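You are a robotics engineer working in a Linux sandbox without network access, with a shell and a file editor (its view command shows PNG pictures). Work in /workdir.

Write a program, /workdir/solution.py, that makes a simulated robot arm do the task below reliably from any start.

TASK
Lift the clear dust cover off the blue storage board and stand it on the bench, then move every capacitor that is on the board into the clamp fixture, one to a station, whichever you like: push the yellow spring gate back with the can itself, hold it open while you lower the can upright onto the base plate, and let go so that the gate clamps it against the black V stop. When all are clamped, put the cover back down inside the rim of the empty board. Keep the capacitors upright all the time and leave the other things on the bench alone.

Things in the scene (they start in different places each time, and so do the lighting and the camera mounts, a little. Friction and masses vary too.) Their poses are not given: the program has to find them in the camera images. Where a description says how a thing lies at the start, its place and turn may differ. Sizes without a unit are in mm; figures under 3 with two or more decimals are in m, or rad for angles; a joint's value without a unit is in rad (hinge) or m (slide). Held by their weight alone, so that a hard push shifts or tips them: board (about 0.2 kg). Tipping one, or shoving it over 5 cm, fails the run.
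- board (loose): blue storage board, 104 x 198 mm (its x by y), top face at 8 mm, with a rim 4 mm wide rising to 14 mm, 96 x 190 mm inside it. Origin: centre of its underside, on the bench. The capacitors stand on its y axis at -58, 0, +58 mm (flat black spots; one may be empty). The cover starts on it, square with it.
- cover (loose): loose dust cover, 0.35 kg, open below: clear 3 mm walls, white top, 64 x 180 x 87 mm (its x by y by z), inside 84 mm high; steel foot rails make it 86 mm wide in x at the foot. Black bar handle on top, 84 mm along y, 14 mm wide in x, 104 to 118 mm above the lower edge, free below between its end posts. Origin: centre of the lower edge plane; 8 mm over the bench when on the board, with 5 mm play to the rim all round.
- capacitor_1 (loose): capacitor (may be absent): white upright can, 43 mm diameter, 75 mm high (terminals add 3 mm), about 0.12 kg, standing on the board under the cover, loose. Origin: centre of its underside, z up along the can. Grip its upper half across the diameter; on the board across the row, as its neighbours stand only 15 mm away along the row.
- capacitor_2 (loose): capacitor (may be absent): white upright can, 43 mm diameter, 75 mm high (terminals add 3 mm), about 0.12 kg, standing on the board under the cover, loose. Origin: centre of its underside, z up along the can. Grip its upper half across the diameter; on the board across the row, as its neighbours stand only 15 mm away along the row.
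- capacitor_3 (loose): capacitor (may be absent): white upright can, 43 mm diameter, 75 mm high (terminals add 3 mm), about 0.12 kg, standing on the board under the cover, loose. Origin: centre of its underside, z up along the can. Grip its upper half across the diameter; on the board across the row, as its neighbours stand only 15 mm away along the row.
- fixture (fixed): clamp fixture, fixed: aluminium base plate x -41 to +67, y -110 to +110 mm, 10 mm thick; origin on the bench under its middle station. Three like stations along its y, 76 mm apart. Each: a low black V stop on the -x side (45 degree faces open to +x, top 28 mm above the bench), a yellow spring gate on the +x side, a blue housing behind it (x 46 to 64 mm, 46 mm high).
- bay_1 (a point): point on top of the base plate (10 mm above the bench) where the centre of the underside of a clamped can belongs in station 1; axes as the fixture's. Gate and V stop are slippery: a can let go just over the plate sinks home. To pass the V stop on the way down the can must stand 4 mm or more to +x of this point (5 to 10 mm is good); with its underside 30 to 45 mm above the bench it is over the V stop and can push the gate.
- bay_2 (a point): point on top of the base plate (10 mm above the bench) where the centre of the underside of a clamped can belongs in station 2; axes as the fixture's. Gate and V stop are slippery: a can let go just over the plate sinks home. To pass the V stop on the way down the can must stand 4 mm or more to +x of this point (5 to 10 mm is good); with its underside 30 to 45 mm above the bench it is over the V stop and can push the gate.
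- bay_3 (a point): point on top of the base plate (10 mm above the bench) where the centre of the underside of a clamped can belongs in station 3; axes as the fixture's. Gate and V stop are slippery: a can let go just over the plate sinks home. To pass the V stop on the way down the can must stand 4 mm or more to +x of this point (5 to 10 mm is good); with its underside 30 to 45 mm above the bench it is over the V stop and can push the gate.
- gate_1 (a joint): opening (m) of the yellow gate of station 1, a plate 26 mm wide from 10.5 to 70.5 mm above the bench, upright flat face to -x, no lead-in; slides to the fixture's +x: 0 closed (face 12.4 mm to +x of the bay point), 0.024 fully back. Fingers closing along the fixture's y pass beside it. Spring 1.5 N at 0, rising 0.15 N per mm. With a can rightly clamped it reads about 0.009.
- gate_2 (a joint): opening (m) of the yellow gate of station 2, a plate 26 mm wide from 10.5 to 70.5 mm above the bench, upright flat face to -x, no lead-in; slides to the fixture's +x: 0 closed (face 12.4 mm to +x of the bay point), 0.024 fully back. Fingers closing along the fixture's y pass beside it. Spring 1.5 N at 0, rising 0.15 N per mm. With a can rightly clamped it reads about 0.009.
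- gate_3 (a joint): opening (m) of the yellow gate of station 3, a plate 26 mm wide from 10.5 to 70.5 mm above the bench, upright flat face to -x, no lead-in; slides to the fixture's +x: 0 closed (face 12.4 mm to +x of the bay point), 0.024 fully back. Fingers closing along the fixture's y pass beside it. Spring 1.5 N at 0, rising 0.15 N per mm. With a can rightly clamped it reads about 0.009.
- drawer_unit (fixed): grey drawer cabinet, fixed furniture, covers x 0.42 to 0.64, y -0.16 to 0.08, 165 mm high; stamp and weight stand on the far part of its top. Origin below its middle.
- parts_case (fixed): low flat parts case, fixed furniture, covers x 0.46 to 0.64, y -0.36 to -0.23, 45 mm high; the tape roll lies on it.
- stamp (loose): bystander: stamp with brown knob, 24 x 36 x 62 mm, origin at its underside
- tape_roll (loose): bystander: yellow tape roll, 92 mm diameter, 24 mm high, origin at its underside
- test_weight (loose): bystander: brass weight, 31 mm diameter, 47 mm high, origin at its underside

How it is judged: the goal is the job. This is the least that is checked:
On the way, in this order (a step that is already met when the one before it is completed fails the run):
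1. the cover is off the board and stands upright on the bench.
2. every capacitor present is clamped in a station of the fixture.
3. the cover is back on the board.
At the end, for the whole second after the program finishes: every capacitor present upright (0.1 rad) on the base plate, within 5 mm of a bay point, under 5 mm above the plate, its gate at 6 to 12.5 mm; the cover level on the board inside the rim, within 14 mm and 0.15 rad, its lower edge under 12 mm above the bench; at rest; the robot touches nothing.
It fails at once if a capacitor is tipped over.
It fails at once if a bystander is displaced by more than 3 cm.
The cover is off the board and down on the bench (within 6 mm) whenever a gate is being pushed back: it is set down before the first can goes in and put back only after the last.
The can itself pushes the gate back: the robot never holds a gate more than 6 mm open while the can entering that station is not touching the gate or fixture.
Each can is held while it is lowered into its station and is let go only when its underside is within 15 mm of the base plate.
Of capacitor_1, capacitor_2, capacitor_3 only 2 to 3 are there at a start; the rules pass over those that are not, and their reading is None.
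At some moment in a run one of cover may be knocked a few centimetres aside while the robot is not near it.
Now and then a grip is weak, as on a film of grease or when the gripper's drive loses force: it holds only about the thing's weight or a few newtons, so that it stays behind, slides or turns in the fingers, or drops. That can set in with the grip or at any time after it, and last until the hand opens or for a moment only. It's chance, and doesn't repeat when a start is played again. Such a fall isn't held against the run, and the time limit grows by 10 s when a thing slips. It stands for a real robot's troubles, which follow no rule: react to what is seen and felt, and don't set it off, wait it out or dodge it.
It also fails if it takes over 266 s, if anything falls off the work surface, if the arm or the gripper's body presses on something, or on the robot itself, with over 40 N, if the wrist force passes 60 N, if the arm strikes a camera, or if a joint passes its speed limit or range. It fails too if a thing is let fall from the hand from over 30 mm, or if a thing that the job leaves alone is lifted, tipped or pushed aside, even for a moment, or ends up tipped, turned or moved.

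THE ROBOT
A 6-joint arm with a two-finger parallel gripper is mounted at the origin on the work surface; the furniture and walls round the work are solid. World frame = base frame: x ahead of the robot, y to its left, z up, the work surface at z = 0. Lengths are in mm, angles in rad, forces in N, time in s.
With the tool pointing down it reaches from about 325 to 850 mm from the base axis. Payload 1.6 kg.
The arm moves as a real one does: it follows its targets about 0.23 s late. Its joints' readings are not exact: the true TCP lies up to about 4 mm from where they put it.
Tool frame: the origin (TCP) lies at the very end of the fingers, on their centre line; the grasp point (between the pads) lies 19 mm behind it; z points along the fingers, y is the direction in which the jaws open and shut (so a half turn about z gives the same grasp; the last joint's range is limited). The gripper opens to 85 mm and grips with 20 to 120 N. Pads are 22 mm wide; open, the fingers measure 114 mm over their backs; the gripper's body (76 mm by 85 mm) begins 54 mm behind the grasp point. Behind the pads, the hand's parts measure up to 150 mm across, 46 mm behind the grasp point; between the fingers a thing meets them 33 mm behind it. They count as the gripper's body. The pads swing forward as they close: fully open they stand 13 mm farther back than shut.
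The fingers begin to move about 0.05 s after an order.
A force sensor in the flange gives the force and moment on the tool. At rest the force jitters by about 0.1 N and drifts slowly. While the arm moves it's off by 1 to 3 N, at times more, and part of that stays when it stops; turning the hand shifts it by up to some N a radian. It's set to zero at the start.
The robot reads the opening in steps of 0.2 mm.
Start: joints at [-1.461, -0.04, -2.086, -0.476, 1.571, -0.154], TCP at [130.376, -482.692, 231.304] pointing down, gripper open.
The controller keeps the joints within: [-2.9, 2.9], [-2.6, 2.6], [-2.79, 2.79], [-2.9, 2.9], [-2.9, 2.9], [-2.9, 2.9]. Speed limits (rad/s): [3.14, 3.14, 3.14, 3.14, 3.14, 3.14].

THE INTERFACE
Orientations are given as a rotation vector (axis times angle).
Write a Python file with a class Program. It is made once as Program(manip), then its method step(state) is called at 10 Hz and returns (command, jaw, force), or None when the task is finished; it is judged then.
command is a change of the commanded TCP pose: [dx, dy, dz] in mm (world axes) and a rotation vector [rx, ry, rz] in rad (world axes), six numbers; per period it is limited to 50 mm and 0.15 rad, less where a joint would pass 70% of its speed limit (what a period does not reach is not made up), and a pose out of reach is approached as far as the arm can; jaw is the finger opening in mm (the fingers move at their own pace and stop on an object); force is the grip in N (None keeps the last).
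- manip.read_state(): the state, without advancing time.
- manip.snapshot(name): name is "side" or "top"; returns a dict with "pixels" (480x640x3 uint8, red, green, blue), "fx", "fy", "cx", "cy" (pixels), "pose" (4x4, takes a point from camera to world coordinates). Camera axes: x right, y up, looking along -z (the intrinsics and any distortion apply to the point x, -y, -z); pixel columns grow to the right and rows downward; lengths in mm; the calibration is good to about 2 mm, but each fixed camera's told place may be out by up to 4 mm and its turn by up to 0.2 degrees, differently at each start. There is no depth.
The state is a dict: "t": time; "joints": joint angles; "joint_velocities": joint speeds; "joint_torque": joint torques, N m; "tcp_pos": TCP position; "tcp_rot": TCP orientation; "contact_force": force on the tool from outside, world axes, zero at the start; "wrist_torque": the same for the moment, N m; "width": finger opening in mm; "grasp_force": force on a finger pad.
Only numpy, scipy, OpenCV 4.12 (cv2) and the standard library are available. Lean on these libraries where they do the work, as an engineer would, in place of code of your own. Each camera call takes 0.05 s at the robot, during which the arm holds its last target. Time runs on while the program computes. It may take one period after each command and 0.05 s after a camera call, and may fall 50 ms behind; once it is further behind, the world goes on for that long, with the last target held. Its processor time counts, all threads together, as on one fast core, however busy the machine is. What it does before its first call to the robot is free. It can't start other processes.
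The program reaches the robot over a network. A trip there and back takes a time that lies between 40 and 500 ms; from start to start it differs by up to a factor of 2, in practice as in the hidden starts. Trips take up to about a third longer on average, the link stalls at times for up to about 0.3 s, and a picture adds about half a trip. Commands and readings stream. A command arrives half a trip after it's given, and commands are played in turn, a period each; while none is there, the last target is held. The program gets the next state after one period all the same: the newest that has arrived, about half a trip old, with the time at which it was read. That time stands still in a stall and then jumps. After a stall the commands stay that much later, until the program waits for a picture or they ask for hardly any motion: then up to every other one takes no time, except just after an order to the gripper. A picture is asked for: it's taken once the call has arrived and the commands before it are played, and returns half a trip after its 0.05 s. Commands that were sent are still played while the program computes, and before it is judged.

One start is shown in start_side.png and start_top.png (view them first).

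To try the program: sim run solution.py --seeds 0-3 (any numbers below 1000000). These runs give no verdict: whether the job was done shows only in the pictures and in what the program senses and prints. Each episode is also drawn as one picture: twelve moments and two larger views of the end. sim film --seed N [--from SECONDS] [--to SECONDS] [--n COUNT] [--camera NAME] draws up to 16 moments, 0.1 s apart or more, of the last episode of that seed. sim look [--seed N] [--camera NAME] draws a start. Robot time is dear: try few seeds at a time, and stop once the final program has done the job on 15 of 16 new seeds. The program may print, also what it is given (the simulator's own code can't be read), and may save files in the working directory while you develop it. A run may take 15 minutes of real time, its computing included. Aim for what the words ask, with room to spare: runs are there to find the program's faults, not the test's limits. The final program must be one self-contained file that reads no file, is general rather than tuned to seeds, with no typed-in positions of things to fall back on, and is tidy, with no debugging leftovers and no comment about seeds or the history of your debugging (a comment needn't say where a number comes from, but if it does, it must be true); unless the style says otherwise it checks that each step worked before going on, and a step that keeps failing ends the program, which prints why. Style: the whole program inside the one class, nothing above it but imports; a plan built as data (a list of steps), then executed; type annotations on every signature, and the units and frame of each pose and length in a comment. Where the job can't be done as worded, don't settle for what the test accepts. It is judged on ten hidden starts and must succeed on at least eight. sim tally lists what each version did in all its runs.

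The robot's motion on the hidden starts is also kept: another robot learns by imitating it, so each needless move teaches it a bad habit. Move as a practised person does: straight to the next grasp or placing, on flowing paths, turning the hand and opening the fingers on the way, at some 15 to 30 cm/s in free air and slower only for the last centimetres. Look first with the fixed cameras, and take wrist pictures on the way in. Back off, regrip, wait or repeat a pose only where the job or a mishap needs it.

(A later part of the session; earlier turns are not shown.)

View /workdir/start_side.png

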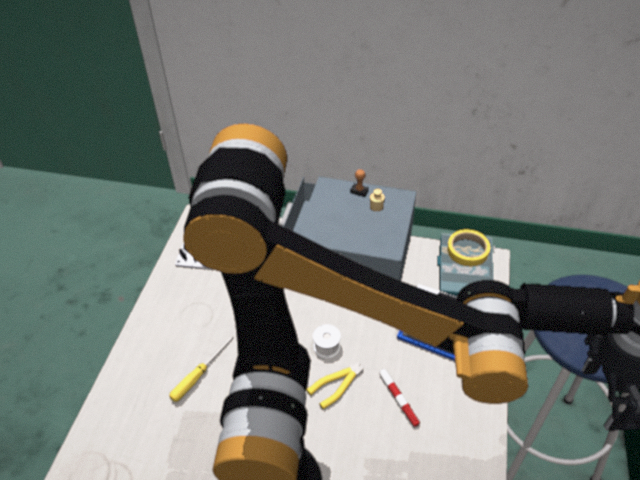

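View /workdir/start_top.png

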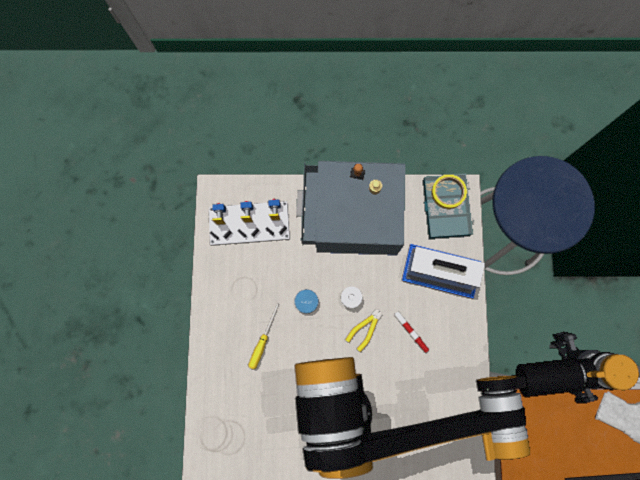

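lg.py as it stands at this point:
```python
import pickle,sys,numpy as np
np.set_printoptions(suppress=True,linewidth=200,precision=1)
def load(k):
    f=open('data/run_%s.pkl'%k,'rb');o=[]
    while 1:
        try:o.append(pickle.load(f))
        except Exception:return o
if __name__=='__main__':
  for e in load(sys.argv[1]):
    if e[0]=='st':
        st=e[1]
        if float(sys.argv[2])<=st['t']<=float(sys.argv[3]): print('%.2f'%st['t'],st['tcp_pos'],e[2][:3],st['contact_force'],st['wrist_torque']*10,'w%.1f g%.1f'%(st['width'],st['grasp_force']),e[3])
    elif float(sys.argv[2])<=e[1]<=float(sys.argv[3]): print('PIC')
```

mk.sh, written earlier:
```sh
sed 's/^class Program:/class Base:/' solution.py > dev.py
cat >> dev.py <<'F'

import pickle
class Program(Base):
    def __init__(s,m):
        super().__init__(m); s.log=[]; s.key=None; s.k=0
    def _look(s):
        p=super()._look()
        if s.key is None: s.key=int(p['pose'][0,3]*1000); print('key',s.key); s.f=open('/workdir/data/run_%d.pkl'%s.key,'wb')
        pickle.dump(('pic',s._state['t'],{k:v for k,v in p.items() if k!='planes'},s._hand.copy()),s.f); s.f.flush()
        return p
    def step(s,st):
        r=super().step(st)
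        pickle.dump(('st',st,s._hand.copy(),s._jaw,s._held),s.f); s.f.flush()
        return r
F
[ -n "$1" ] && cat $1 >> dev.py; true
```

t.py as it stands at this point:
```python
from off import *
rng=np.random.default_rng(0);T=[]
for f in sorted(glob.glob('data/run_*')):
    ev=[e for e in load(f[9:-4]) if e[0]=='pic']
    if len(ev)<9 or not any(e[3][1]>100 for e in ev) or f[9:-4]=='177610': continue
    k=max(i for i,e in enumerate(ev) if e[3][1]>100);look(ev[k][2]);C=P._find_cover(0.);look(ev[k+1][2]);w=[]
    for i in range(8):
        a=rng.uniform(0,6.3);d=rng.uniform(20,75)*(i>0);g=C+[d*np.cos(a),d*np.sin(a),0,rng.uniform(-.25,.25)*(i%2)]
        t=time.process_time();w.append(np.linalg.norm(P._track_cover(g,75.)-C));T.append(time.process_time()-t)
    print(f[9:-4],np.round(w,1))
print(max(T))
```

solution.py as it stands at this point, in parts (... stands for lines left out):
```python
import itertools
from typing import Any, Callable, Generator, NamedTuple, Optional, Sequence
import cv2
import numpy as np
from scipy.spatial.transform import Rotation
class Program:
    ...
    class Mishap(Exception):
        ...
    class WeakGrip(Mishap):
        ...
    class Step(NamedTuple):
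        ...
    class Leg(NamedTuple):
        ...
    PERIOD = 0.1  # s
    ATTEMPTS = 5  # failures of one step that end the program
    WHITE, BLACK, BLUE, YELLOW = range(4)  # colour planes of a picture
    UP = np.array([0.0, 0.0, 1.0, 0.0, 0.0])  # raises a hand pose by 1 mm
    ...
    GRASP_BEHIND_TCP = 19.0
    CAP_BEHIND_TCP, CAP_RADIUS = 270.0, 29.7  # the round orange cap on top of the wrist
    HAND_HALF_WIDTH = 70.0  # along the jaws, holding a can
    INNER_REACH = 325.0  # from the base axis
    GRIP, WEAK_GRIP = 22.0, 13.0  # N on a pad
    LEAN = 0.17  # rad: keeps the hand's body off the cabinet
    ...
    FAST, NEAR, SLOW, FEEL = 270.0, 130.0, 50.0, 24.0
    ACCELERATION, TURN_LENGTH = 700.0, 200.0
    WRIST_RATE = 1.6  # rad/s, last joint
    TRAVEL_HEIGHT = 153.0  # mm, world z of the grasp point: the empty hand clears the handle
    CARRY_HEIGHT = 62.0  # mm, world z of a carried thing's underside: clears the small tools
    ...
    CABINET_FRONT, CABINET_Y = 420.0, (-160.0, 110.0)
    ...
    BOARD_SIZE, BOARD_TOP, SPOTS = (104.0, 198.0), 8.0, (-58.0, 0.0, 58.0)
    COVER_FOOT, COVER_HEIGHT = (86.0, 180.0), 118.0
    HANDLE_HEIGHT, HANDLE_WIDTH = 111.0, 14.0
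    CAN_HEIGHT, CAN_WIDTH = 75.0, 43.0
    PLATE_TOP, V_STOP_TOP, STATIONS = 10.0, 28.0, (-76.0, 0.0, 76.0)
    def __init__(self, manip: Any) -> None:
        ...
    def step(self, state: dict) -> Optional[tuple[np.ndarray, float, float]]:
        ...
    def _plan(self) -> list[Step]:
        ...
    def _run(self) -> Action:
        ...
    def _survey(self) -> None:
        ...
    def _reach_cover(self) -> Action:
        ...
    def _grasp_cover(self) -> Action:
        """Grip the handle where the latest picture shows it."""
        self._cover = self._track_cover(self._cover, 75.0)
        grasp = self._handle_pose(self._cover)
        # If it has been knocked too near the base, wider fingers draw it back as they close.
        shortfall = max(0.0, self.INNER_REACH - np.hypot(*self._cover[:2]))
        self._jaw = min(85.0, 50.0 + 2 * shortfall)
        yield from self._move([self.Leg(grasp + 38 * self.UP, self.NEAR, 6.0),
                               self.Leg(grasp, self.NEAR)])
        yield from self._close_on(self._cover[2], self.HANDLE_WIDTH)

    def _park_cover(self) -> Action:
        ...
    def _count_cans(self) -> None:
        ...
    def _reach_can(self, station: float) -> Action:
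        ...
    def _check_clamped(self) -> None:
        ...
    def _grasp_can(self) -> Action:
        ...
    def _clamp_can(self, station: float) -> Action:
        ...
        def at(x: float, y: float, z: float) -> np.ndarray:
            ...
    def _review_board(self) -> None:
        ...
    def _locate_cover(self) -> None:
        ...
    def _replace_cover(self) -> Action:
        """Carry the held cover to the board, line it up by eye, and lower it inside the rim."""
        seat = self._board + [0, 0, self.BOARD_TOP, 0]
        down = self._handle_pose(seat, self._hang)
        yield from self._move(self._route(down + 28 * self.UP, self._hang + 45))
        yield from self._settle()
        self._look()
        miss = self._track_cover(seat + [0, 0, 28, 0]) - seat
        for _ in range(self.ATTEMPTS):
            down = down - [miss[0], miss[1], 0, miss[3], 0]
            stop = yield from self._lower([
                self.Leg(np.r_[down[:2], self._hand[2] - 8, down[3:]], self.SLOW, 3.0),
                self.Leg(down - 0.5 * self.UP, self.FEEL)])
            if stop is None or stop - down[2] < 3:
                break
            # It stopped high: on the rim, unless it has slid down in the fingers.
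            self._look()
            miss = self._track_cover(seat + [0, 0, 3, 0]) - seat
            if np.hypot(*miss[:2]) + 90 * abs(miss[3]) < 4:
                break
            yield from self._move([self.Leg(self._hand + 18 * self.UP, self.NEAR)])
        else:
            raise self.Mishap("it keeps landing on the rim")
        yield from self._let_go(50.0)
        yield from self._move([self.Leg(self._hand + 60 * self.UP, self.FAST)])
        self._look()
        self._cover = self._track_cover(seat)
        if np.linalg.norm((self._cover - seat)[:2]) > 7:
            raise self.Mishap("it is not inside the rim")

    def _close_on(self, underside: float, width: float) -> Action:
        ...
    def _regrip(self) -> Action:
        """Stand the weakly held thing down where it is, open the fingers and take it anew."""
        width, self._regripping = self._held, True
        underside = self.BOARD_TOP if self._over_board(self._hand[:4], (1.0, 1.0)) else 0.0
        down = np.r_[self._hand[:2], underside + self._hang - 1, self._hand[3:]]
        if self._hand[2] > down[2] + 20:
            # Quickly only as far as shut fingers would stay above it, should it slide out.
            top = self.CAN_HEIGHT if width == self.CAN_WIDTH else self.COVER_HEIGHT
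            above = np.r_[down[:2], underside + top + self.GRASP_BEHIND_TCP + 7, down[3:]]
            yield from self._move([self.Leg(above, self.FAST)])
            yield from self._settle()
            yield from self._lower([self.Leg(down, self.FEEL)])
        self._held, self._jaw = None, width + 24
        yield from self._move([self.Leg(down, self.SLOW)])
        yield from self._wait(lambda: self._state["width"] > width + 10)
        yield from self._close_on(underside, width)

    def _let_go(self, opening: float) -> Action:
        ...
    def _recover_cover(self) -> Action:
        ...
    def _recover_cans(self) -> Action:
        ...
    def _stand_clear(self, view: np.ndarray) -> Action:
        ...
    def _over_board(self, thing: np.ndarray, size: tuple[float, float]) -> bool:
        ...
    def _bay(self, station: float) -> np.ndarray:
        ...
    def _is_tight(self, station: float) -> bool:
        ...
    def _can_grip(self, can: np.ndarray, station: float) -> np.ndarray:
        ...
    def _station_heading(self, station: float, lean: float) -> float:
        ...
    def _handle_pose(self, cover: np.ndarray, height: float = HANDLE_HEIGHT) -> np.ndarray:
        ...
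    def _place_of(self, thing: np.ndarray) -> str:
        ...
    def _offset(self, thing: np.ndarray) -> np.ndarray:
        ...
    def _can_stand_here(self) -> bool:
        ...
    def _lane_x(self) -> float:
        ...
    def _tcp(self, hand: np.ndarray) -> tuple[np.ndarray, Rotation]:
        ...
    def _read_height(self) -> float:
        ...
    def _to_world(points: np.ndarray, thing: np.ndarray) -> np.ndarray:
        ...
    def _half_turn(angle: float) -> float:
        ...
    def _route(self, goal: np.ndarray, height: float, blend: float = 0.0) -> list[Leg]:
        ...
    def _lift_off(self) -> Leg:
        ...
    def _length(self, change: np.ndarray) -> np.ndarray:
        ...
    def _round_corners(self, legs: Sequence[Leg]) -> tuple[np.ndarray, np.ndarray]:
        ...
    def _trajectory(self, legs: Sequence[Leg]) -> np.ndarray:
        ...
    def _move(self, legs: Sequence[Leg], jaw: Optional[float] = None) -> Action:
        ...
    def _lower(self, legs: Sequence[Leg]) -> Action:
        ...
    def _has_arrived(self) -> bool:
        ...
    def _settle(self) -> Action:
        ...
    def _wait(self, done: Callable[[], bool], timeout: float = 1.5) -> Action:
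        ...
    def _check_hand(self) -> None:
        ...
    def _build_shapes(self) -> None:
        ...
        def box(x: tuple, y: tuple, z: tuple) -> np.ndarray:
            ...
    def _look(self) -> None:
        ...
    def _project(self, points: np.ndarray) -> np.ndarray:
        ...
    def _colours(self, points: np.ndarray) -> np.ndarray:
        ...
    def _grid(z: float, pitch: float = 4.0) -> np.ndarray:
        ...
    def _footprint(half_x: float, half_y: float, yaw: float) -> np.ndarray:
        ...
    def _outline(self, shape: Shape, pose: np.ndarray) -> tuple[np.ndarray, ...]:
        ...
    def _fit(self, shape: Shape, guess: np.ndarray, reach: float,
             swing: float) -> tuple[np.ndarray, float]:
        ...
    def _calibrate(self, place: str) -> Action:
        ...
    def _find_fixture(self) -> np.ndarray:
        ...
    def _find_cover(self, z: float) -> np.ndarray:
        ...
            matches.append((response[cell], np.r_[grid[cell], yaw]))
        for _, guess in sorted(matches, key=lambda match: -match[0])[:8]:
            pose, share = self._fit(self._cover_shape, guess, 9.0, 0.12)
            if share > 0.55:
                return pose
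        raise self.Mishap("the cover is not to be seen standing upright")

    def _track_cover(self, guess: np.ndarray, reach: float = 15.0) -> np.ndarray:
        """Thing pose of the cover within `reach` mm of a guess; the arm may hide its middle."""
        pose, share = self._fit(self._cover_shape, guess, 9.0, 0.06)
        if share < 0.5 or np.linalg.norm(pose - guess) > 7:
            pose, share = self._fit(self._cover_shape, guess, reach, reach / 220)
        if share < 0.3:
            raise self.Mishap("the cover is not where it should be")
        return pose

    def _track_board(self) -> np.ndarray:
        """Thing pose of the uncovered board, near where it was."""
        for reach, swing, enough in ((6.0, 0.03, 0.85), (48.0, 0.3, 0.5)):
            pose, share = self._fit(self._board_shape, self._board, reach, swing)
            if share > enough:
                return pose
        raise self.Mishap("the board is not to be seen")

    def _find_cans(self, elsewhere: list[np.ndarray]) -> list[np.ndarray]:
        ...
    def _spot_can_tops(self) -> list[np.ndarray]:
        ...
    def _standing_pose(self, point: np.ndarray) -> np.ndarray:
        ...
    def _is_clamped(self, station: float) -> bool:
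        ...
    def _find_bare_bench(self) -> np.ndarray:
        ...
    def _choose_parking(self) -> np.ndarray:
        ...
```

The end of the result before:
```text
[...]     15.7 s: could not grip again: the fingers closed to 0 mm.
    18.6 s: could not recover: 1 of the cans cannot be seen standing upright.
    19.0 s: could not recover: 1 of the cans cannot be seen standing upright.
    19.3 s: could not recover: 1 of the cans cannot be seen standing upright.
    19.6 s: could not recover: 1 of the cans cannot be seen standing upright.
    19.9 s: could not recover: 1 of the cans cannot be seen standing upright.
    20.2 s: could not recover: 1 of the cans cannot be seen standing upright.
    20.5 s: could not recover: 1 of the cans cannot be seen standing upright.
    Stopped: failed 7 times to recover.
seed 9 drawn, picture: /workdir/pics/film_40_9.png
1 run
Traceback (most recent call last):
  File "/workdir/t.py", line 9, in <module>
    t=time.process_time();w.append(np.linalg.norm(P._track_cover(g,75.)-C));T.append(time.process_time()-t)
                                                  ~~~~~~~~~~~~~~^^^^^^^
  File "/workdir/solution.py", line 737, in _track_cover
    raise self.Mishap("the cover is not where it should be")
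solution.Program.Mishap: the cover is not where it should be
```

```bash
cd /workdir; python3 lg.py 177610 12 15.8; sim film --seed 9 --from 12 --to 16.5 --n 16 --camera side | tee o; cp $(cut -d' ' -f2 o) a.png
sed -i 's/t=time.process_time();w.append(np.linalg.norm(P._track_cover(g,75.)-C));T.append(time.process_time()-t)/t=time.process_time();p,s=P._fit(P._cover_shape,g,75,75\/220);w+=[np.linalg.norm(p-C),s*100];T.append(time.process_time()-t)/' t.py; python3 t.py
```

View /workdir/a.png

```text
12.06 [ 351.6 -158.1  104.7] [345.  -61.  121.8] [-1.  -2.9 -2.3] [-2.   0.5 -0.1] w41.8 g22.5 0.0
12.12 [ 350.  -146.2  104.7] [345.  -34.6 121.8] [-1.2 -0.4 -3.2] [-1.7  0.1 -0.1] w41.8 g22.5 0.0
12.25 [ 348.1 -115.   104.7] [345.  -34.6 119.2] [ 0.1 -2.6 -2.9] [-1.6 -0.1 -0.1] w41.8 g3.0 0.0
12.36 [347.5 -88.1 104.7] [345.  -34.6 111.4] [ 0.3  1.6 -1.1] [-0.1 -0.5 -0.1] w41.8 g22.4 0.0
12.46 [346.8 -66.1 104.6] [345.  -34.6 103.7] [-0.7  0.4 -0.9] [-1.4 -0.6  0.1] w41.8 g22.5 0.0
12.55 [346.2 -50.1 104. ] [345.  -34.6 101. ] [ 0.5  0.8 -1.3] [-0.5 -0.7 -0.2] w41.8 g22.5 0.0
12.66 [345.1 -40.1 100.9] [345.  -34.6 101. ] [ 0.3  0.8 -1.4] [-0.9 -0.7  0. ] w41.8 g22.5 0.0
12.75 [344.6 -36.1  96. ] [345.  -34.6 101. ] [ 0.1  0.3 -2.2] [-1.1 -0.7  0. ] w41.8 g22.5 0.0
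12.86 [343.9 -33.9  89.8] [345.  -34.6 101. ] [ 0.4  0.4 -1.7] [-1.3 -0.8 -0. ] w41.8 g22.5 0.0
12.96 [343.5 -33.1  86.2] [345.  -34.6 101. ] [ 0.3  0.6 -1. ] [-1.2 -0.7  0.1] w41.8 g22.5 0.0
13.06 [343.5 -32.7  84.4] [345.  -34.6 101. ] [ 0.2  0.6 -1.5] [-1.3 -0.8 -0.1] w41.8 g22.5 0.0
13.15 [343.5 -32.6  83.6] [345.  -34.6  99.6] [-0.1  0.4 -1.4] [-1.4 -0.7 -0. ] w41.8 g22.5 0.0
13.25 [343.4 -32.5  83.2] [345.  -34.6  97.3] [-0.  -0.  -1.8] [-1.4 -0.8 -0. ] w41.8 g22.5 0.0
13.36 [343.4 -32.4  83. ] [345.  -34.6  94.9] [-0.1  0.3 -1.6] [-1.4 -0.8  0. ] w41.8 g22.5 0.0
13.46 [343.5 -32.4  82.5] [345.  -34.6  92.6] [-0.3  0.4 -1.5] [-1.4 -0.7  0.1] w41.8 g22.5 0.0
13.54 [343.5 -32.4  81.6] [345.  -34.6  90.3] [-0.1  0.5 -1.3] [-1.3 -0.9  0.1] w41.8 g22.5 0.0
13.65 [344.  -32.7  80.3] [345.  -34.6  99. ] [-3.7  1.1 10.9] [ 2.6 12.8  1. ] w41.8 g23.6 0.0
13.75 [345.4 -33.5  79.6] [345.  -34.6  99. ] [-3.8 -0.1 18.1] [ 2.3 15.7  1.3] w41.8 g24.8 0.0
13.86 [346.7 -35.   78.6] [345.  -34.6  99. ] [-2.1 -3.3 22.9] [-3.4 13.   2. ] w41.8 g26.4 0.0
13.95 [346.5 -35.   78.7] [345.  -34.6  99. ] [ 0.8 -2.3 17. ] [-3.3  4.   1. ] w41.8 g25.4 0.0
14.05 [345.  -34.2  79.1] [345.  -34.6  95.9] [ 3.3 -0.3  6.7] [-2.  -4.6 -0.3] w41.8 g24.2 67.0
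14.15 [343.7 -33.6  79.3] [345.  -34.6  91. ] [2.  0.  3.3] [-2.  -3.  -0.2] w41.8 g23.8 67.0
14.25 [342.8 -33.2  79.4] [345.  -34.6  86.2] [0.4 0.2 0.8] [-2.4 -0.2  0.2] w42.3 g5.2 67.0
14.36 [342.7 -32.4  79. ] [345.  -34.6  81.3] [ 0.9  0.7 -1.4] [-1.2 -0.6 -0.2] w57.6 g0.1 67.0
14.46 [344.  -32.2  77.9] [345.  -34.6  76.5] [ 0.5 -0.8 -0.4] [-1.9 -1.1 -0.1] w66.9 g0.2 67.0
14.56 [344.4 -31.5  74.6] [345.  -34.6  71.6] [2.2 1.8 0.5] [ 0.7 -3.5 -0.4] w66.9 g0.9 67.0
14.66 [343.7 -32.2  69.9] [345.  -34.6  66.8] [-0.4 -0.3 -0.4] [-1.8 -0.3  0.1] w66.9 g0.0 67.0
14.75 [343.5 -32.2  65.5] [345.  -34.6  61.9] [-0.1  0.4 -0.1] [-1.  -0.7  0.1] w66.9 g0.0 67.0
14.85 [343.5 -32.2  60.7] [345.  -34.6  58.8] [0.1 0.7 0.4] [-1.  -0.6 -0. ] w66.9 g0.0 67.0
14.95 [343.5 -32.2  55.9] [345.  -34.6  58.8] [ 0.5  0.6 -0.3] [-1.  -0.6  0.1] w66.9 g0.0 0.0
15.06 [343.4 -32.2  50.7] [345.  -34.6  58.8] [ 0.   1.9 -0.5] [-1.1 -0.6  0.1] w66.9 g0.0 0.0
15.16 [343.4 -32.2  46.4] [345.  -34.6  58.8] [ 0.7  0.5 -0.3] [-0.9 -0.5 -0. ] w65.7 g0.0 0.0
15.26 [343.3 -32.4  43.4] [345.  -34.6  58.8] [-0.1  0.6 -0.6] [-1.  -0.7 -0. ] w51.4 g0.0 0.0
15.35 [343.3 -32.8  42. ] [345.  -34.6  58.8] [ 0.1  0.8 -0.9] [-1.1 -0.6 -0.1] w37.5 g0.0 0.0
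15.45 [343.3 -32.8  41.3] [345.  -34.6  58.8] [ 0.1  1.1 -0.7] [-1.2 -0.6  0.1] w22.5 g0.0 0.0
15.55 [343.3 -32.8  40.9] [345.  -34.6  58.8] [ 0.1  0.7 -0.5] [-1.1 -0.7 -0. ] w7.4 g0.0 0.0
15.65 [343.3 -32.8  40.8] [345.  -34.6  62.3] [-0.   0.7 -0.2] [-1.  -0.6 -0.2] w0.0 g0.0 60.0
15.76 [343.3 -32.8  40.7] [345.  -34.6  72.4] [ 0.1  0.4 -0.4] [-1.1 -0.6 -0.1] w0.0 g0.0 60.0
picture: /workdir/pics/part_5_9.png
181314 [ 0.4 54.   0.6 53.5  0.5 54.   0.5 53.5  0.6 53.5  0.7 53.5  0.6 54.   0.6 53.5]
183283 [ 0.3 62.1  0.4 62.1  0.3 62.1  0.2 62.1  0.3 62.1  0.3 62.1  0.2 62.1  0.4 62.1]
183685 [  0.3  44.8   2.5  41.1   0.3  44.3   0.4  44.3   0.1  43.8   0.3  44.3   3.8  41.1 130.7  26.3]
185622 [ 0.8 50.3  0.9 50.5  0.6 50.3  0.9 50.5  1.  50.3  1.  50.   0.9 50.3  0.9 50.5]
186918 [ 0.3 57.3  0.4 57.3  0.1 57.3  0.3 57.8  0.1 57.3  0.1 57.8  0.3 58.4  0.1 58.4]
187282 [ 0.3 49.5  0.3 51.1  0.1 50.5  0.3 50.5  0.4 51.1  0.1 50.5  0.2 50.5  0.3 50. ]
188457 [  0.3  59.6   0.3  61.2   0.4  60.6   0.5  60.1   0.3  61.2   0.5  61.2 145.2  40.7   0.5  60.1]
192441 [ 0.6 61.4  0.4 60.3  0.5 60.9  0.5 60.9  0.6 60.9  0.7 62.   0.7 62.   0.6 60.3]
193735 [ 0.7 56.   0.4 55.4  0.4 55.4  0.5 55.4  0.5 55.4  0.4 55.4  0.6 55.4  0.5 55.4]
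203918 [ 0.3 62.2  0.2 62.2  0.1 62.2  0.1 62.2  0.3 62.2  0.3 62.2  0.1 62.2  0.3 62.8]
204327 [  0.6  44.7 145.3  31.8   0.4  44.7   0.6  45.2   0.4  44.7 143.2  31.3   0.6  44.7   0.5  44.7]
205062 [ 0.3 64.1  0.2 65.6  0.3 65.6  0.4 65.1  0.4 64.6  0.3 65.1  0.2 65.6  0.4 64.6]
207484 [ 0.3 60.2  0.3 60.2  0.3 59.7  0.2 60.2  0.1 59.7  0.3 59.7  0.3 60.7  0.4 60.7]
207527 [ 0.3 62.3  0.4 61.3  0.2 62.3  0.2 62.3  0.3 62.3  0.3 62.3  0.2 62.3  0.4 61.3]
208587 [ 0.4 61.3  0.6 61.3  0.6 61.3  0.3 60.8  0.4 61.8  0.5 61.3  0.5 61.8  0.4 61.3]
211251 [ 0.  58.9  0.  58.9  0.2 58.9  0.2 58.9  0.2 58.9  0.1 58.9  0.1 58.9  0.1 58.9]
1.0589268440000001
```

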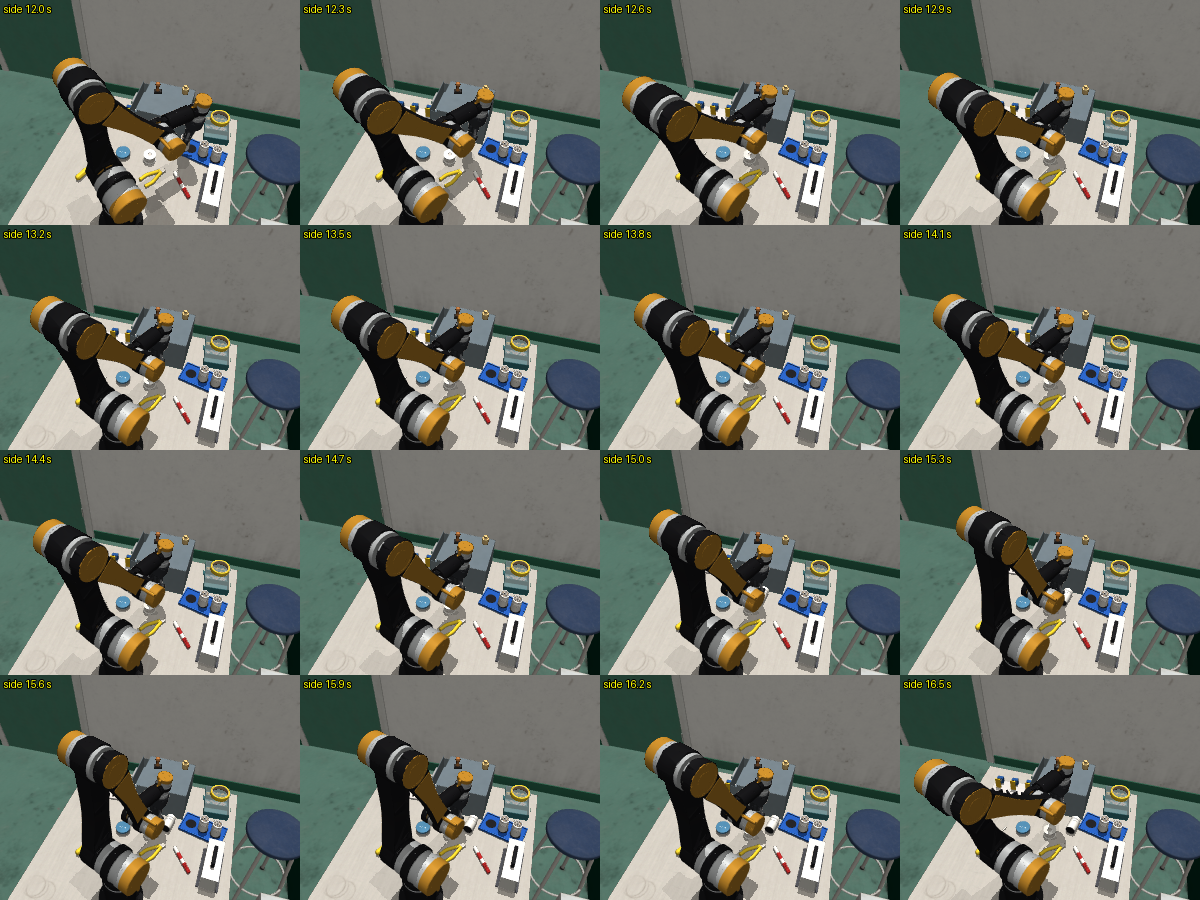

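```bash
cd /workdir; python3 - <<'E'
s=open('solution.py').read()
def R(a,b,n=1):
    global s
    assert s.count(a)>=1,a
    s=s.replace(a,b)
def between(a,b,new):
    global s
    i=s.index(a);j=s.index(b,i);s=s[:i]+new+s[j:]
between("    def _track_cover(","    def _track_board",'''    def _track_cover(self, guess: np.ndarray, tolerance: float = 20.0) -> np.ndarray:
        """Thing pose of the cover, within `tolerance` mm of a guess; the arm may hide part."""
        pose, share = self._fit(self._cover_shape, guess, 18.0, 0.09)
        if share < 0.33 or np.linalg.norm(pose - guess) > tolerance:
            raise self.Mishap("the cover is not where it should be")
        return pose

''')
R("self._track_cover(self._cover, 75.0)","self._track_cover(self._cover, 6.0)")
R('''        self._cover = self._track_cover(seat)
        if np.linalg.norm((self._cover - seat)[:2]) > 7:
            raise self.Mishap("it is not inside the rim")
''','''        self._cover = self._track_cover(seat, 7.0)
''')
R('''            yield from self._lower([self.Leg(down, self.FEEL)])
''','''            stop = yield from self._lower([self.Leg(down, self.FEEL)])
            if stop is not None and stop > down[2] + 18 and width == self.CAN_WIDTH:
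                down[1] += 45  # it has met something beside the lane: go past that
                yield from self._lower([
                    self.Leg(self._hand + 10 * self.UP, self.NEAR, 4.0),
                    self.Leg(np.r_[down[:2], stop + 10, down[3:]], self.NEAR, 8.0),
                    self.Leg(down, self.FEEL)])
''')
open('solution.py','w').write(s)
E
sh mk.sh e2.py; sim run dev.py --seeds 9
```

```text
seed 9: ran (81.18 s)
  peaks (forces smoothed over 0.04 s; joint_speed as a share of its limit): {'wrist_N': 40.31, 'joint_speed': 0.29}
  printed:
    key 177610
    inject weak 12.2
    12.2 s: could not clamp a can: the grip has gone weak.
    inject drop 16.8
    inject drop 33.3
    34.1 s: could not clamp a can: it slipped out of the fingers.
    inject weak 53.1
    53.1 s: could not clamp a can: the grip has gone weak.
    inject drop 55.3
    inject drop 68.5
    69.0 s: could not cover the board: it slipped out of the fingers.
    Done: 3 capacitors clamped and the cover is back.
seed 9 drawn, picture: /workdir/pics/film_41_9.png
1 run
```

View /workdir/pics/film_41_9.png

```bash
cd /workdir; python3 - <<'E'
from lg import *
L=[e for e in load(177610) if e[0]=='st']
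t=[round(e[1]['t'],1) for e in L if np.linalg.norm(e[1]['contact_force'])>22];print(t)
E
python3 lg.py 177610 32.5 35.5; cat solution.py | sed -n 1,330p
```

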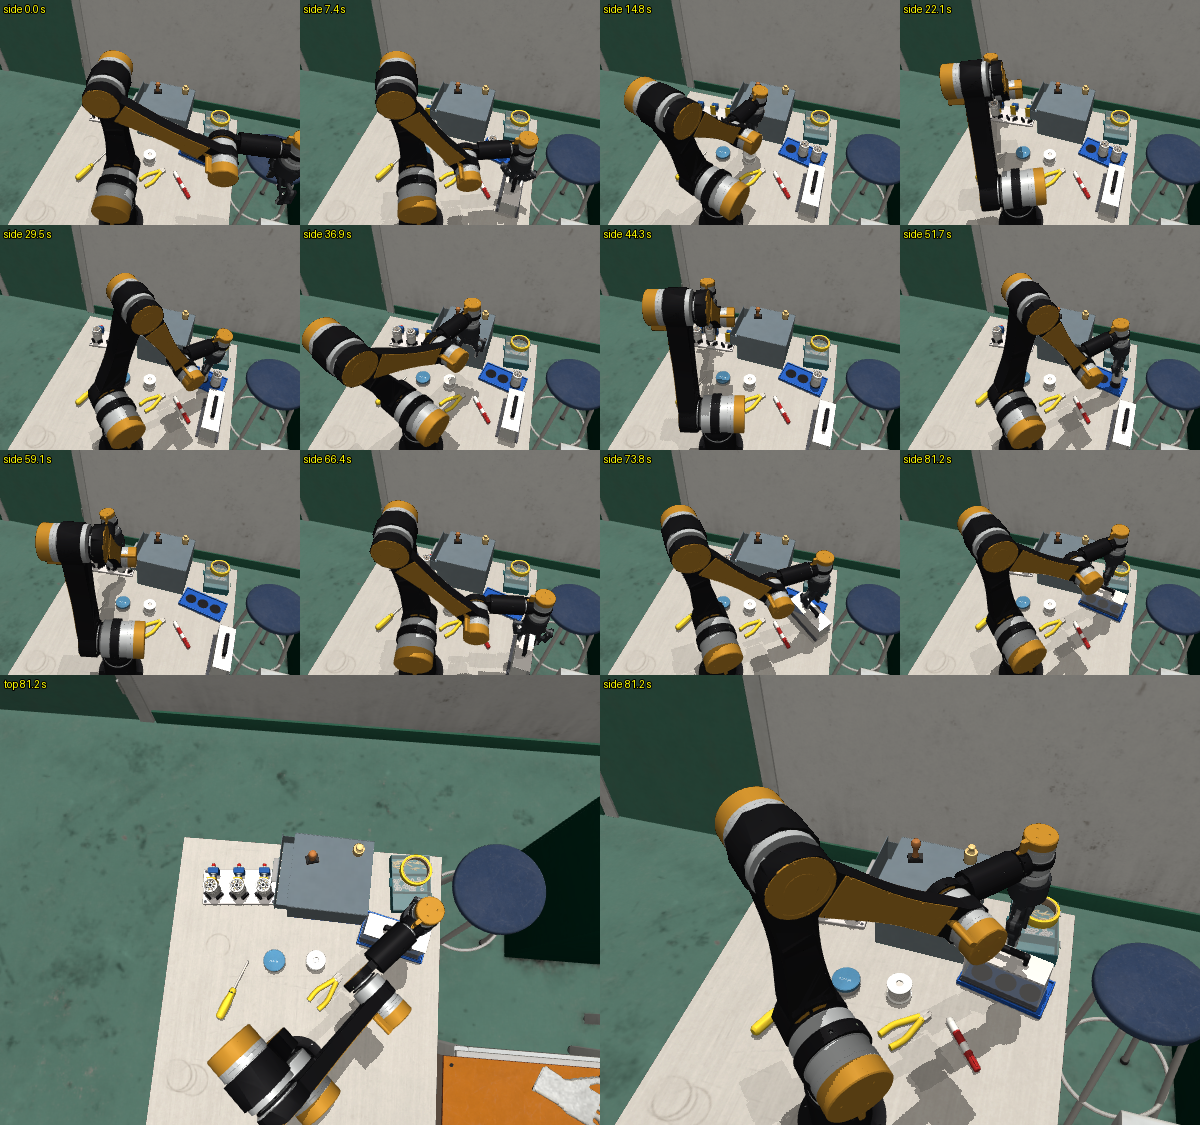

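```text
[13.9, 17.3, 17.4, 74.9, 75.0, 75.1, 75.2, 75.3, 75.4]
32.56 [448.1 208.5 103.6] [471.6 210.2 110.5] [-2.7  4.3 -1.5] [-0.3 -1.9 -0.4] w41.8 g22.5 0.0
32.66 [455.6 208.7 102.6] [471.8 210.2 105.5] [-2.2  3.7 -2.1] [-0.1 -2.  -0.3] w41.8 g22.5 0.0
32.75 [460.5 208.3 100.8] [473.  210.3 100.9] [-1.5  3.4 -1.7] [-0.4 -2.1 -0.3] w41.8 g22.5 0.0
32.86 [464.1 208.7  97.4] [477.5 210.6  99.1] [-0.9  4.1 -1.2] [-0.3 -1.9 -0.3] w41.8 g22.5 0.0
32.95 [466.2 209.   93.9] [482.4 211.   98.7] [-2.2  3.7 -1.3] [-0.2 -1.9 -0.4] w41.8 g22.5 0.0
33.06 [467.8 209.2  89.2] [487.4 211.4  98.5] [-1.6  4.  -1.4] [-0.2 -1.7 -0.2] w41.8 g22.5 0.0
33.15 [469.7 209.5  85.7] [492.3 211.8  98.2] [-2.2  3.  -1.8] [-0.1 -1.7 -0.3] w41.8 g22.5 0.0
33.26 [473.3 210.   83. ] [497.1 212.2  98. ] [-2.3  3.9 -2.2] [-0.4 -1.8 -0.2] w41.8 g22.5 0.0
33.35 [477.2 210.4  81.8] [499.9 212.4  96.7] [-2.4  4.  -2.1] [-0.3 -1.8 -0.2] w41.8 g22.5 0.0
33.46 [482.3 211.1  81. ] [500.7 212.4  93.7] [-3.2  3.7 -1.4] [-0.4 -1.2 -0.2] w43.3 g0.0 0.0
33.56 [487.3 211.8  80.9] [500.7 212.4  90.6] [-2.   4.  -0.6] [-0.  -1.4 -0.4] w46.8 g0.0 0.0
33.66 [491.4 211.8  80.1] [500.7 212.4  87.5] [-2.   4.5 -0.5] [-0.2 -1.4 -0.4] w45.4 g0.0 0.0
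33.76 [495.2 211.9  79.4] [500.7 212.4  98.2] [-1.9  4.2  7.6] [-0.8  1.3 -0.3] w35.9 g19.5 0.0
33.86 [498.3 212.2  78.7] [500.7 212.4  98.2] [-1.2  3.8 13. ] [ 0.2  3.6 -0.4] w35.9 g18.3 0.0
33.95 [500.7 212.4  77.9] [500.7 212.4  98.2] [ 0.   4.3 18.2] [ 0.8  2.9 -0.5] w35.1 g17.4 0.0
34.04 [501.3 212.4  77.8] [500.7 212.4  98.2] [-0.9  4.8 14.9] [ 1.3  2.5 -1.1] w34.9 g17.7 0.0
34.15 [500.  212.4  78.2] [500.7 212.4 101.7] [-1.   4.   8.7] [ 0.5  1.1 -0.8] w34.9 g18.4 60.0
34.25 [499.  212.3  78.6] [500.7 212.4 112. ] [-1.1  4.3  4.7] [ 0.6 -0.1 -0.8] w34.9 g18.8 60.0
34.34 [498.4 212.3  78.8] [500.7 212.4 129.3] [-0.7  4.   3. ] [ 0.6 -1.  -0.6] w34.7 g19.0 60.0
34.45 [497.5 211.1  79.1] [500.7 212.4 151.1] [-1.8  4.2 -0.8] [-0.3 -1.5 -0.4] w49.2 g0.0 60.0
34.56 [497.  210.8  83.4] [499.7 212.3 167.2] [-1.3  4.1 -2.2] [-0.5 -1.5 -0.4] w60.0 g0.0 60.0
34.65 [497.5 210.5  91.9] [494.2 211.5 176.5] [-2.1  4.5 -1.3] [-0.4 -1.6 -0.3] w60.0 g0.0 60.0
34.75 [498.  210.6 105.7] [483.2 209.9 180.8] [-1.5  3.6 -0.9] [-0.3 -1.4 -0.3] w60.0 g0.0 60.0
34.85 [498.2 210.7 122.3] [465.2 207.3 181. ] [-1.3  3.6 -1.5] [-0.4 -1.7 -0.3] w60.0 g0.0 60.0
34.95 [496.9 210.4 137.5] [440.6 203.8 181. ] [-2.1  4.3 -0.5] [-0.3 -1.7 -0.4] w60.0 g0.0 60.0
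35.05 [492.9 209.3 149.6] [414.1 200.  181. ] [-0.9  3.4 -0.9] [-0.3 -1.8 -0.3] w60.0 g0.0 60.0
35.16 [483.2 207.8 158.2] [388.3 195.6 181. ] [-1.3  3.8 -0.1] [-0.2 -1.8 -0.4] w60.0 g0.0 60.0
35.26 [467.6 205.6 161.9] [368.9 187.2 181. ] [-0.5  4.7 -0.4] [-0.3 -1.6 -0.4] w60.0 g0.0 60.0
35.35 [448.6 203.  163.6] [355.7 174.5 181. ] [-1.1  4.3 -0.3] [-0.3 -1.6 -0.4] w60.0 g0.0 60.0
35.45 [425.1 199.6 164.5] [347.6 156.9 181. ] [-2.4  4.6 -0.8] [-0.4 -1.4 -0.4] w60.0 g0.0 60.0
import itertools
from typing import Any, Callable, Generator, NamedTuple, Optional, Sequence

import cv2
import numpy as np
from scipy.spatial.transform import Rotation


class Program:
    """Uncover the board, clamp its capacitors (cans) in the fixture, and cover the board again.

    Lengths are in mm, angles in rad, forces in N; the frame is the robot's base frame
    ("world") unless a comment says otherwise. Two kinds of pose are used:
      thing pose [x, y, z, yaw]: a thing's origin, in the world as the top camera sees it;
      hand pose [x, y, z, heading, lean]: the grasp point, in the world as the arm reads it.
        The jaws close across the heading and the hand's body leans towards the heading.
    """

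    Action = Generator[None, None, Any]  # yields once per control period
    Shape = list[tuple[np.ndarray, int]]  # convex parts: corners (mm, thing frame) and colour

    class Mishap(Exception):
        """A step did not work."""

    class WeakGrip(Mishap):
        """The fingers have lost their force where the held thing can be put down."""

    class Step(NamedTuple):
        name: str
        action: Callable  # returns an Action, or None if it only looks
        recovery: Callable  # run after a mishap, before the plan is made anew
        args: tuple = ()

    class Leg(NamedTuple):
        pose: np.ndarray  # hand pose at the end of the leg
        speed: float  # mm/s
        blend: float = 0.0  # mm before and after that pose over which the corner is rounded

    PERIOD = 0.1  # s
    ATTEMPTS = 5  # failures of one step that end the program
    WHITE, BLACK, BLUE, YELLOW = range(4)  # colour planes of a picture
    UP = np.array([0.0, 0.0, 1.0, 0.0, 0.0])  # raises a hand pose by 1 mm

    # Hand and arm (mm; "behind" is along the tool's -z).
    GRASP_BEHIND_TCP = 19.0
    CAP_BEHIND_TCP, CAP_RADIUS = 270.0, 29.7  # the round orange cap on top of the wrist
    HAND_HALF_WIDTH = 70.0  # along the jaws, holding a can
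    INNER_REACH = 325.0  # from the base axis
    GRIP, WEAK_GRIP = 22.0, 13.0  # N on a pad
    LEAN = 0.17  # rad: keeps the hand's body off the cabinet

    # Motion (mm/s, mm/s^2; a turn of one radian counts as TURN_LENGTH mm of path).
    FAST, NEAR, SLOW, FEEL = 270.0, 130.0, 50.0, 24.0
    ACCELERATION, TURN_LENGTH = 700.0, 200.0
    WRIST_RATE = 1.6  # rad/s, last joint
    TRAVEL_HEIGHT = 153.0  # mm, world z of the grasp point: the empty hand clears the handle
    CARRY_HEIGHT = 62.0  # mm, world z of a carried thing's underside: clears the small tools

    # The cabinet (mm, world). Its open drawer and the drawer's handle stand out on the +y side.
    CABINET_FRONT, CABINET_Y = 420.0, (-160.0, 110.0)

    # Things (mm, in each thing's own frame).
    BOARD_SIZE, BOARD_TOP, SPOTS = (104.0, 198.0), 8.0, (-58.0, 0.0, 58.0)
    COVER_FOOT, COVER_HEIGHT = (86.0, 180.0), 118.0
    HANDLE_HEIGHT, HANDLE_WIDTH = 111.0, 14.0
    CAN_HEIGHT, CAN_WIDTH = 75.0, 43.0
    PLATE_TOP, V_STOP_TOP, STATIONS = 10.0, 28.0, (-76.0, 0.0, 76.0)

    def __init__(self, manip: Any) -> None:
        self._manip = manip
        self._state: dict = {}
        self._forces: list[np.ndarray] = []  # the last second's contact forces, N, world
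        self._picture: dict = {}  # the latest picture
        self._hand = np.zeros(5)  # commanded hand pose
        self._jaw = 85.0  # commanded opening, mm
        self._held: Optional[float] = None  # width of the thing in the hand, mm
        self._hang = 0.0  # mm from the grasp point down to the held thing's underside
        self._regripping = False  # a weak grip is being dealt with
        self._offsets: dict[str, np.ndarray] = {}  # per work place: arm minus camera, mm, world
        self._fixture = self._board = self._cover = np.zeros(4)  # thing poses
        self._cans: list[np.ndarray] = []  # thing poses of the cans still to move, in turn
        self._can_count = 0  # 0 until the cover has been lifted
        self._clamped: set[float] = set()  # filled stations, by their y (mm, fixture frame)
        self._bare_bench = np.zeros(0, bool)  # grid cells where nothing lies
        self._build_shapes()
        self._script = self._run()

    def step(self, state: dict) -> Optional[tuple[np.ndarray, float, float]]:
        """Advance the job by one period and send the resulting change of the TCP pose."""
        if not self._state:
            axes = Rotation.from_rotvec(state["tcp_rot"]).as_matrix()
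            grasp = state["tcp_pos"] - self.GRASP_BEHIND_TCP * axes[:, 2]
            self._hand = np.r_[grasp, np.arctan2(axes[1, 0], axes[0, 0]), 0.0]
        self._state = state
        self._forces = self._forces[-9:] + [state["contact_force"]]
        position, attitude = self._tcp(self._hand)
        try:
            next(self._script)
        except StopIteration:
            return None
        new_position, new_attitude = self._tcp(self._hand)
        turn = (new_attitude * attitude.inv()).as_rotvec()
        return np.r_[new_position - position, turn], self._jaw, self.GRIP

    # ---------------------------------------------------------------- plan

    def _plan(self) -> list[Step]:
        """The steps that remain, as far as they are known from what has been seen."""
        cover, cans = self._recover_cover, self._recover_cans
        reach_cover = self.Step("reach the cover", self._reach_cover, cover)
        grasp_cover = self.Step("grasp the cover", self._grasp_cover, cover)
        if not self._can_count:
            steps = [self.Step("count the cans", self._count_cans, cans)]
            if self._over_board(self._cover, self.COVER_FOOT):
                steps[:0] = [reach_cover, grasp_cover,
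                             self.Step("park the cover", self._park_cover, cover)]
            return steps
        check = self.Step("see the cans clamped", self._check_clamped, cans)
        free = sorted(set(self.STATIONS) - self._clamped, key=lambda y: -self._bay(y)[1])
        steps = []
        for station in free[:len(self._cans)]:
            steps += [self.Step("reach a can", self._reach_can, cans, (station,)), check,
                      self.Step("grasp a can", self._grasp_can, cans),
                      self.Step("clamp a can", self._clamp_can, cans, (station,)),
                      self.Step("see what is left", self._review_board, cans)]
        if steps:
            steps.append(self.Step("locate the cover", self._locate_cover, cover))
        return steps + [reach_cover, check, grasp_cover,
                        self.Step("cover the board", self._replace_cover, cover)]

    def _run(self) -> Action:
        """Execute the plan; after a mishap, recover and plan again."""
        failures: dict[str, int] = {}
        steps = [self.Step("survey the bench", self._survey, self._survey)]
        while True:
            step = steps.pop(0)
            try:
                yield from step.action(*step.args) or ()
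            except self.Mishap as mishap:
                print(f"{self._state['t']:.1f} s: could not {step.name}: {mishap}.")
                failures[step.name] = failures.get(step.name, 0) + 1
                if failures[step.name] >= self.ATTEMPTS:
                    print(f"Stopped: failed {self.ATTEMPTS} times to {step.name}.")
                    return
                if isinstance(mishap, self.WeakGrip):
                    steps[:0] = [self.Step("grip again", self._regrip, step.recovery), step]
                else:
                    steps = [self.Step("recover", step.recovery, step.recovery)]
                continue
            if step.action == self._replace_cover:
                print(f"Done: {len(self._clamped)} capacitors clamped and the cover is back.")
                return
            steps = steps or self._plan()

    # ---------------------------------------------------------------- steps

    def _survey(self) -> None:
        """Find the fixture, the covered board and the bare parts of the bench."""
        self._look()
        self._fixture = self._find_fixture()
        self._cover = self._find_cover(self.BOARD_TOP)
        self._board = self._cover * [1, 1, 0, 1]
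        self._bare_bench = self._find_bare_bench()

    def _reach_cover(self) -> Action:
        """Bring the hand over the handle and look from there."""
        above = self._handle_pose(self._cover) + 42 * self.UP
        yield from self._move(self._route(above, self.TRAVEL_HEIGHT), jaw=50.0)
        yield from self._calibrate(self._place_of(self._cover))
        if not self._can_count:  # add the part of the bench that the arm hid at the start
            grid, bearing = self._grid(0.0), np.arctan2(above[1], above[0])
            in_view = np.arctan2(grid[..., 1], grid[..., 0]) < bearing - 0.55
            self._bare_bench |= self._find_bare_bench() & in_view

    def _grasp_cover(self) -> Action:
        """Grip the handle where the latest picture shows it."""
        self._cover = self._track_cover(self._cover, 6.0)
        grasp = self._handle_pose(self._cover)
        # If it has been knocked too near the base, wider fingers draw it back as they close.
        shortfall = max(0.0, self.INNER_REACH - np.hypot(*self._cover[:2]))
        self._jaw = min(85.0, 50.0 + 2 * shortfall)
        yield from self._move([self.Leg(grasp + 38 * self.UP, self.NEAR, 6.0),
                               self.Leg(grasp, self.NEAR)])
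        yield from self._close_on(self._cover[2], self.HANDLE_WIDTH)

    def _park_cover(self) -> Action:
        """Lift the cover straight up until clear of the cans and stand it on bare bench."""
        spot = self._choose_parking()
        down = self._handle_pose(spot, self._hang)
        height = self._hang + self.BOARD_TOP + self.CAN_HEIGHT + 33
        yield from self._lower([
            self._lift_off(),
            self.Leg(np.r_[self._hand[:2], height, self._hand[3:]], self.FAST, 24.0),
            self.Leg(np.r_[down[:2], height, down[3:]], self.FAST, 55.0),
            self.Leg(down + 20 * self.UP, self.FAST),
            self.Leg(down - 0.5 * self.UP, self.FEEL)])
        yield from self._let_go(50.0)
        self._cover = self._track_cover(spot)

    def _count_cans(self) -> None:
        """Find the uncovered board and its cans in the latest picture."""
        self._board = self._track_board()
        cans = self._find_cans([])
        if not 2 <= len(cans) <= len(self.SPOTS):
            raise self.Mishap(f"{len(cans)} cans are to be seen")
        self._cans, self._can_count = cans, len(cans)

    def _reach_can(self, station: float) -> Action:
        """Bring the open fingers round the next can, in the grip that suits the station."""
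        grasp = self._can_grip(self._cans[0], station)
        legs = self._route(grasp + 35 * self.UP, self.TRAVEL_HEIGHT)
        yield from self._move(legs + [self.Leg(grasp, self.NEAR)], jaw=66.0)
        if self._clamped:
            self._look()
        else:
            yield

    def _check_clamped(self) -> None:
        """In the latest picture, every filled station must hold its can home."""
        if not all(self._is_clamped(station) for station in self._clamped):
            raise self.Mishap("one is not home")

    def _grasp_can(self) -> Action:
        """Close the fingers on the next can."""
        yield from self._close_on(self._cans[0][2], self.CAN_WIDTH)

    def _clamp_can(self, station: float) -> Action:
        """Carry the held can low to the station, push the gate back with it, lower it, let go."""
        lean = self._hand[4]
        heading, tight = self._station_heading(station, lean), self._is_tight(station)
        aside = 12.0 if tight else 0.0  # mm along the fixture's y, to pass the drawer's handle
        gap = 7.0 if tight else 1.5  # mm over the plate; when tight, a finger is above the gate

        def at(x: float, y: float, z: float) -> np.ndarray:
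            """Hand pose for the can x, y mm from the bay (fixture axes), z mm over the bench."""
            point = self._to_world(np.array([x, station + y, z + self._hang]), self._fixture)
            return np.r_[point + self._offset(self._fixture), heading, lean]

        legs = self._route(at(-60, aside, self.CARRY_HEIGHT), self._hang + self.CARRY_HEIGHT, 30.0)
        legs += [self.Leg(at(-19, aside, self.CARRY_HEIGHT), self.NEAR, 14.0),
                 self.Leg(at(-19, aside / 2, 41), self.SLOW, 6.0)]
        if "fixture" not in self._offsets:
            yield from self._lower(legs)
            yield from self._calibrate("fixture")
            legs = []
        legs.append(self.Leg(at(-11, 0, 40), self.SLOW, 4.0))
        for push in (10.0, 12.0, 13.0):  # mm past the bay point
            stop = yield from self._lower(legs + [
                self.Leg(at(push, 0, 39), self.SLOW, 4.0),
                self.Leg(at(push, 0, 23), 1.3 * self.FEEL, 3.0),
                self.Leg(at(6, 0, self.PLATE_TOP + gap), 1.3 * self.FEEL)])
            if stop is None or stop - self._hang < self.V_STOP_TOP - 3.5:
                break
            # It stands on the V stop, perhaps because it has slid down in the fingers.
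            self._hang = max(self._hang, stop - self.V_STOP_TOP)
            legs = [self.Leg(self._hand + 10 * self.UP, self.SLOW, 3.0)]
        else:
            raise self.Mishap("it does not pass the V stop")
        yield from self._let_go(58.0)
        self._cans = self._cans[1:]
        self._clamped.add(station)

    def _review_board(self) -> None:
        """In the latest picture, find the board and the cans left: a knock may move them."""
        self._board = self._track_board()
        cans = self._find_cans([can[:3] for can in self._cans])
        if len(cans) != len(self._cans):
            raise self.Mishap(f"{len(cans)} cans are to be seen instead of {len(self._cans)}")
        self._cans = cans

    def _locate_cover(self) -> None:
        """Find the parked cover in the latest picture: it may have been knocked aside."""
        self._cover = self._find_cover(0.0)

    def _replace_cover(self) -> Action:
        """Carry the held cover to the board, line it up by eye, and lower it inside the rim."""
        seat = self._board + [0, 0, self.BOARD_TOP, 0]
        down = self._handle_pose(seat, self._hang)
        yield from self._move(self._route(down + 28 * self.UP, self._hang + 45))
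        yield from self._settle()
        self._look()
        miss = self._track_cover(seat + [0, 0, 28, 0]) - seat
        for _ in range(self.ATTEMPTS):
            down = down - [miss[0], miss[1], 0, miss[3], 0]
            stop = yield from self._lower([
                self.Leg(np.r_[down[:2], self._hand[2] - 8, down[3:]], self.SLOW, 3.0),
                self.Leg(down - 0.5 * self.UP, self.FEEL)])
            if stop is None or stop - down[2] < 3:
                break
            # It stopped high: on the rim, unless it has slid down in the fingers.
            self._look()
            miss = self._track_cover(seat + [0, 0, 3, 0]) - seat
            if np.hypot(*miss[:2]) + 90 * abs(miss[3]) < 4:
                break
            yield from self._move([self.Leg(self._hand + 18 * self.UP, self.NEAR)])
        else:
            raise self.Mishap("it keeps landing on the rim")
        yield from self._let_go(50.0)
        yield from self._move([self.Leg(self._hand + 60 * self.UP, self.FAST)])
        self._look()
        self._cover = self._track_cover(seat, 7.0)

    def _close_on(self, underside: float, width: float) -> Action:
        """Grip a thing of this width (mm) whose underside is at this height (mm, world)."""
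        self._jaw = 0.0
        yield from self._wait(lambda: self._state["width"] < width + 3)
        yield from self._wait(lambda: self._state["grasp_force"] > self.WEAK_GRIP, 0.3)
        if abs(self._state["width"] - width) > 4:
            raise self.Mishap(f"the fingers closed to {self._state['width']:.0f} mm")
        self._held, self._regripping = width, False
        self._hang = self._read_height() - underside

    def _regrip(self) -> Action:
        """Stand the weakly held thing down where it is, open the fingers and take it anew."""
        width, self._regripping = self._held, True
        underside = self.BOARD_TOP if self._over_board(self._hand[:4], (1.0, 1.0)) else 0.0
        down = np.r_[self._hand[:2], underside + self._hang - 1, self._hand[3:]]
        if self._hand[2] > down[2] + 20:
            # Quickly only as far as shut fingers would stay above it, should it slide out.
            top = self.CAN_HEIGHT if width == self.CAN_WIDTH else self.COVER_HEIGHT
            above = np.r_[down[:2], underside + top + self.GRASP_BEHIND_TCP + 7, down[3:]]
            yield from self._move([self.Leg(above, self.FAST)])
            yield from self._settle()
            stop = yield from self._lower([self.Leg(down, self.FEEL)])
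            if stop is not None and stop > down[2] + 18 and width == self.CAN_WIDTH:
                down[1] += 45  # it has met something beside the lane: go past that
                yield from self._lower([
                    self.Leg(self._hand + 10 * self.UP, self.NEAR, 4.0),
                    self.Leg(np.r_[down[:2], stop + 10, down[3:]], self.NEAR, 8.0),
                    self.Leg(down, self.FEEL)])
```

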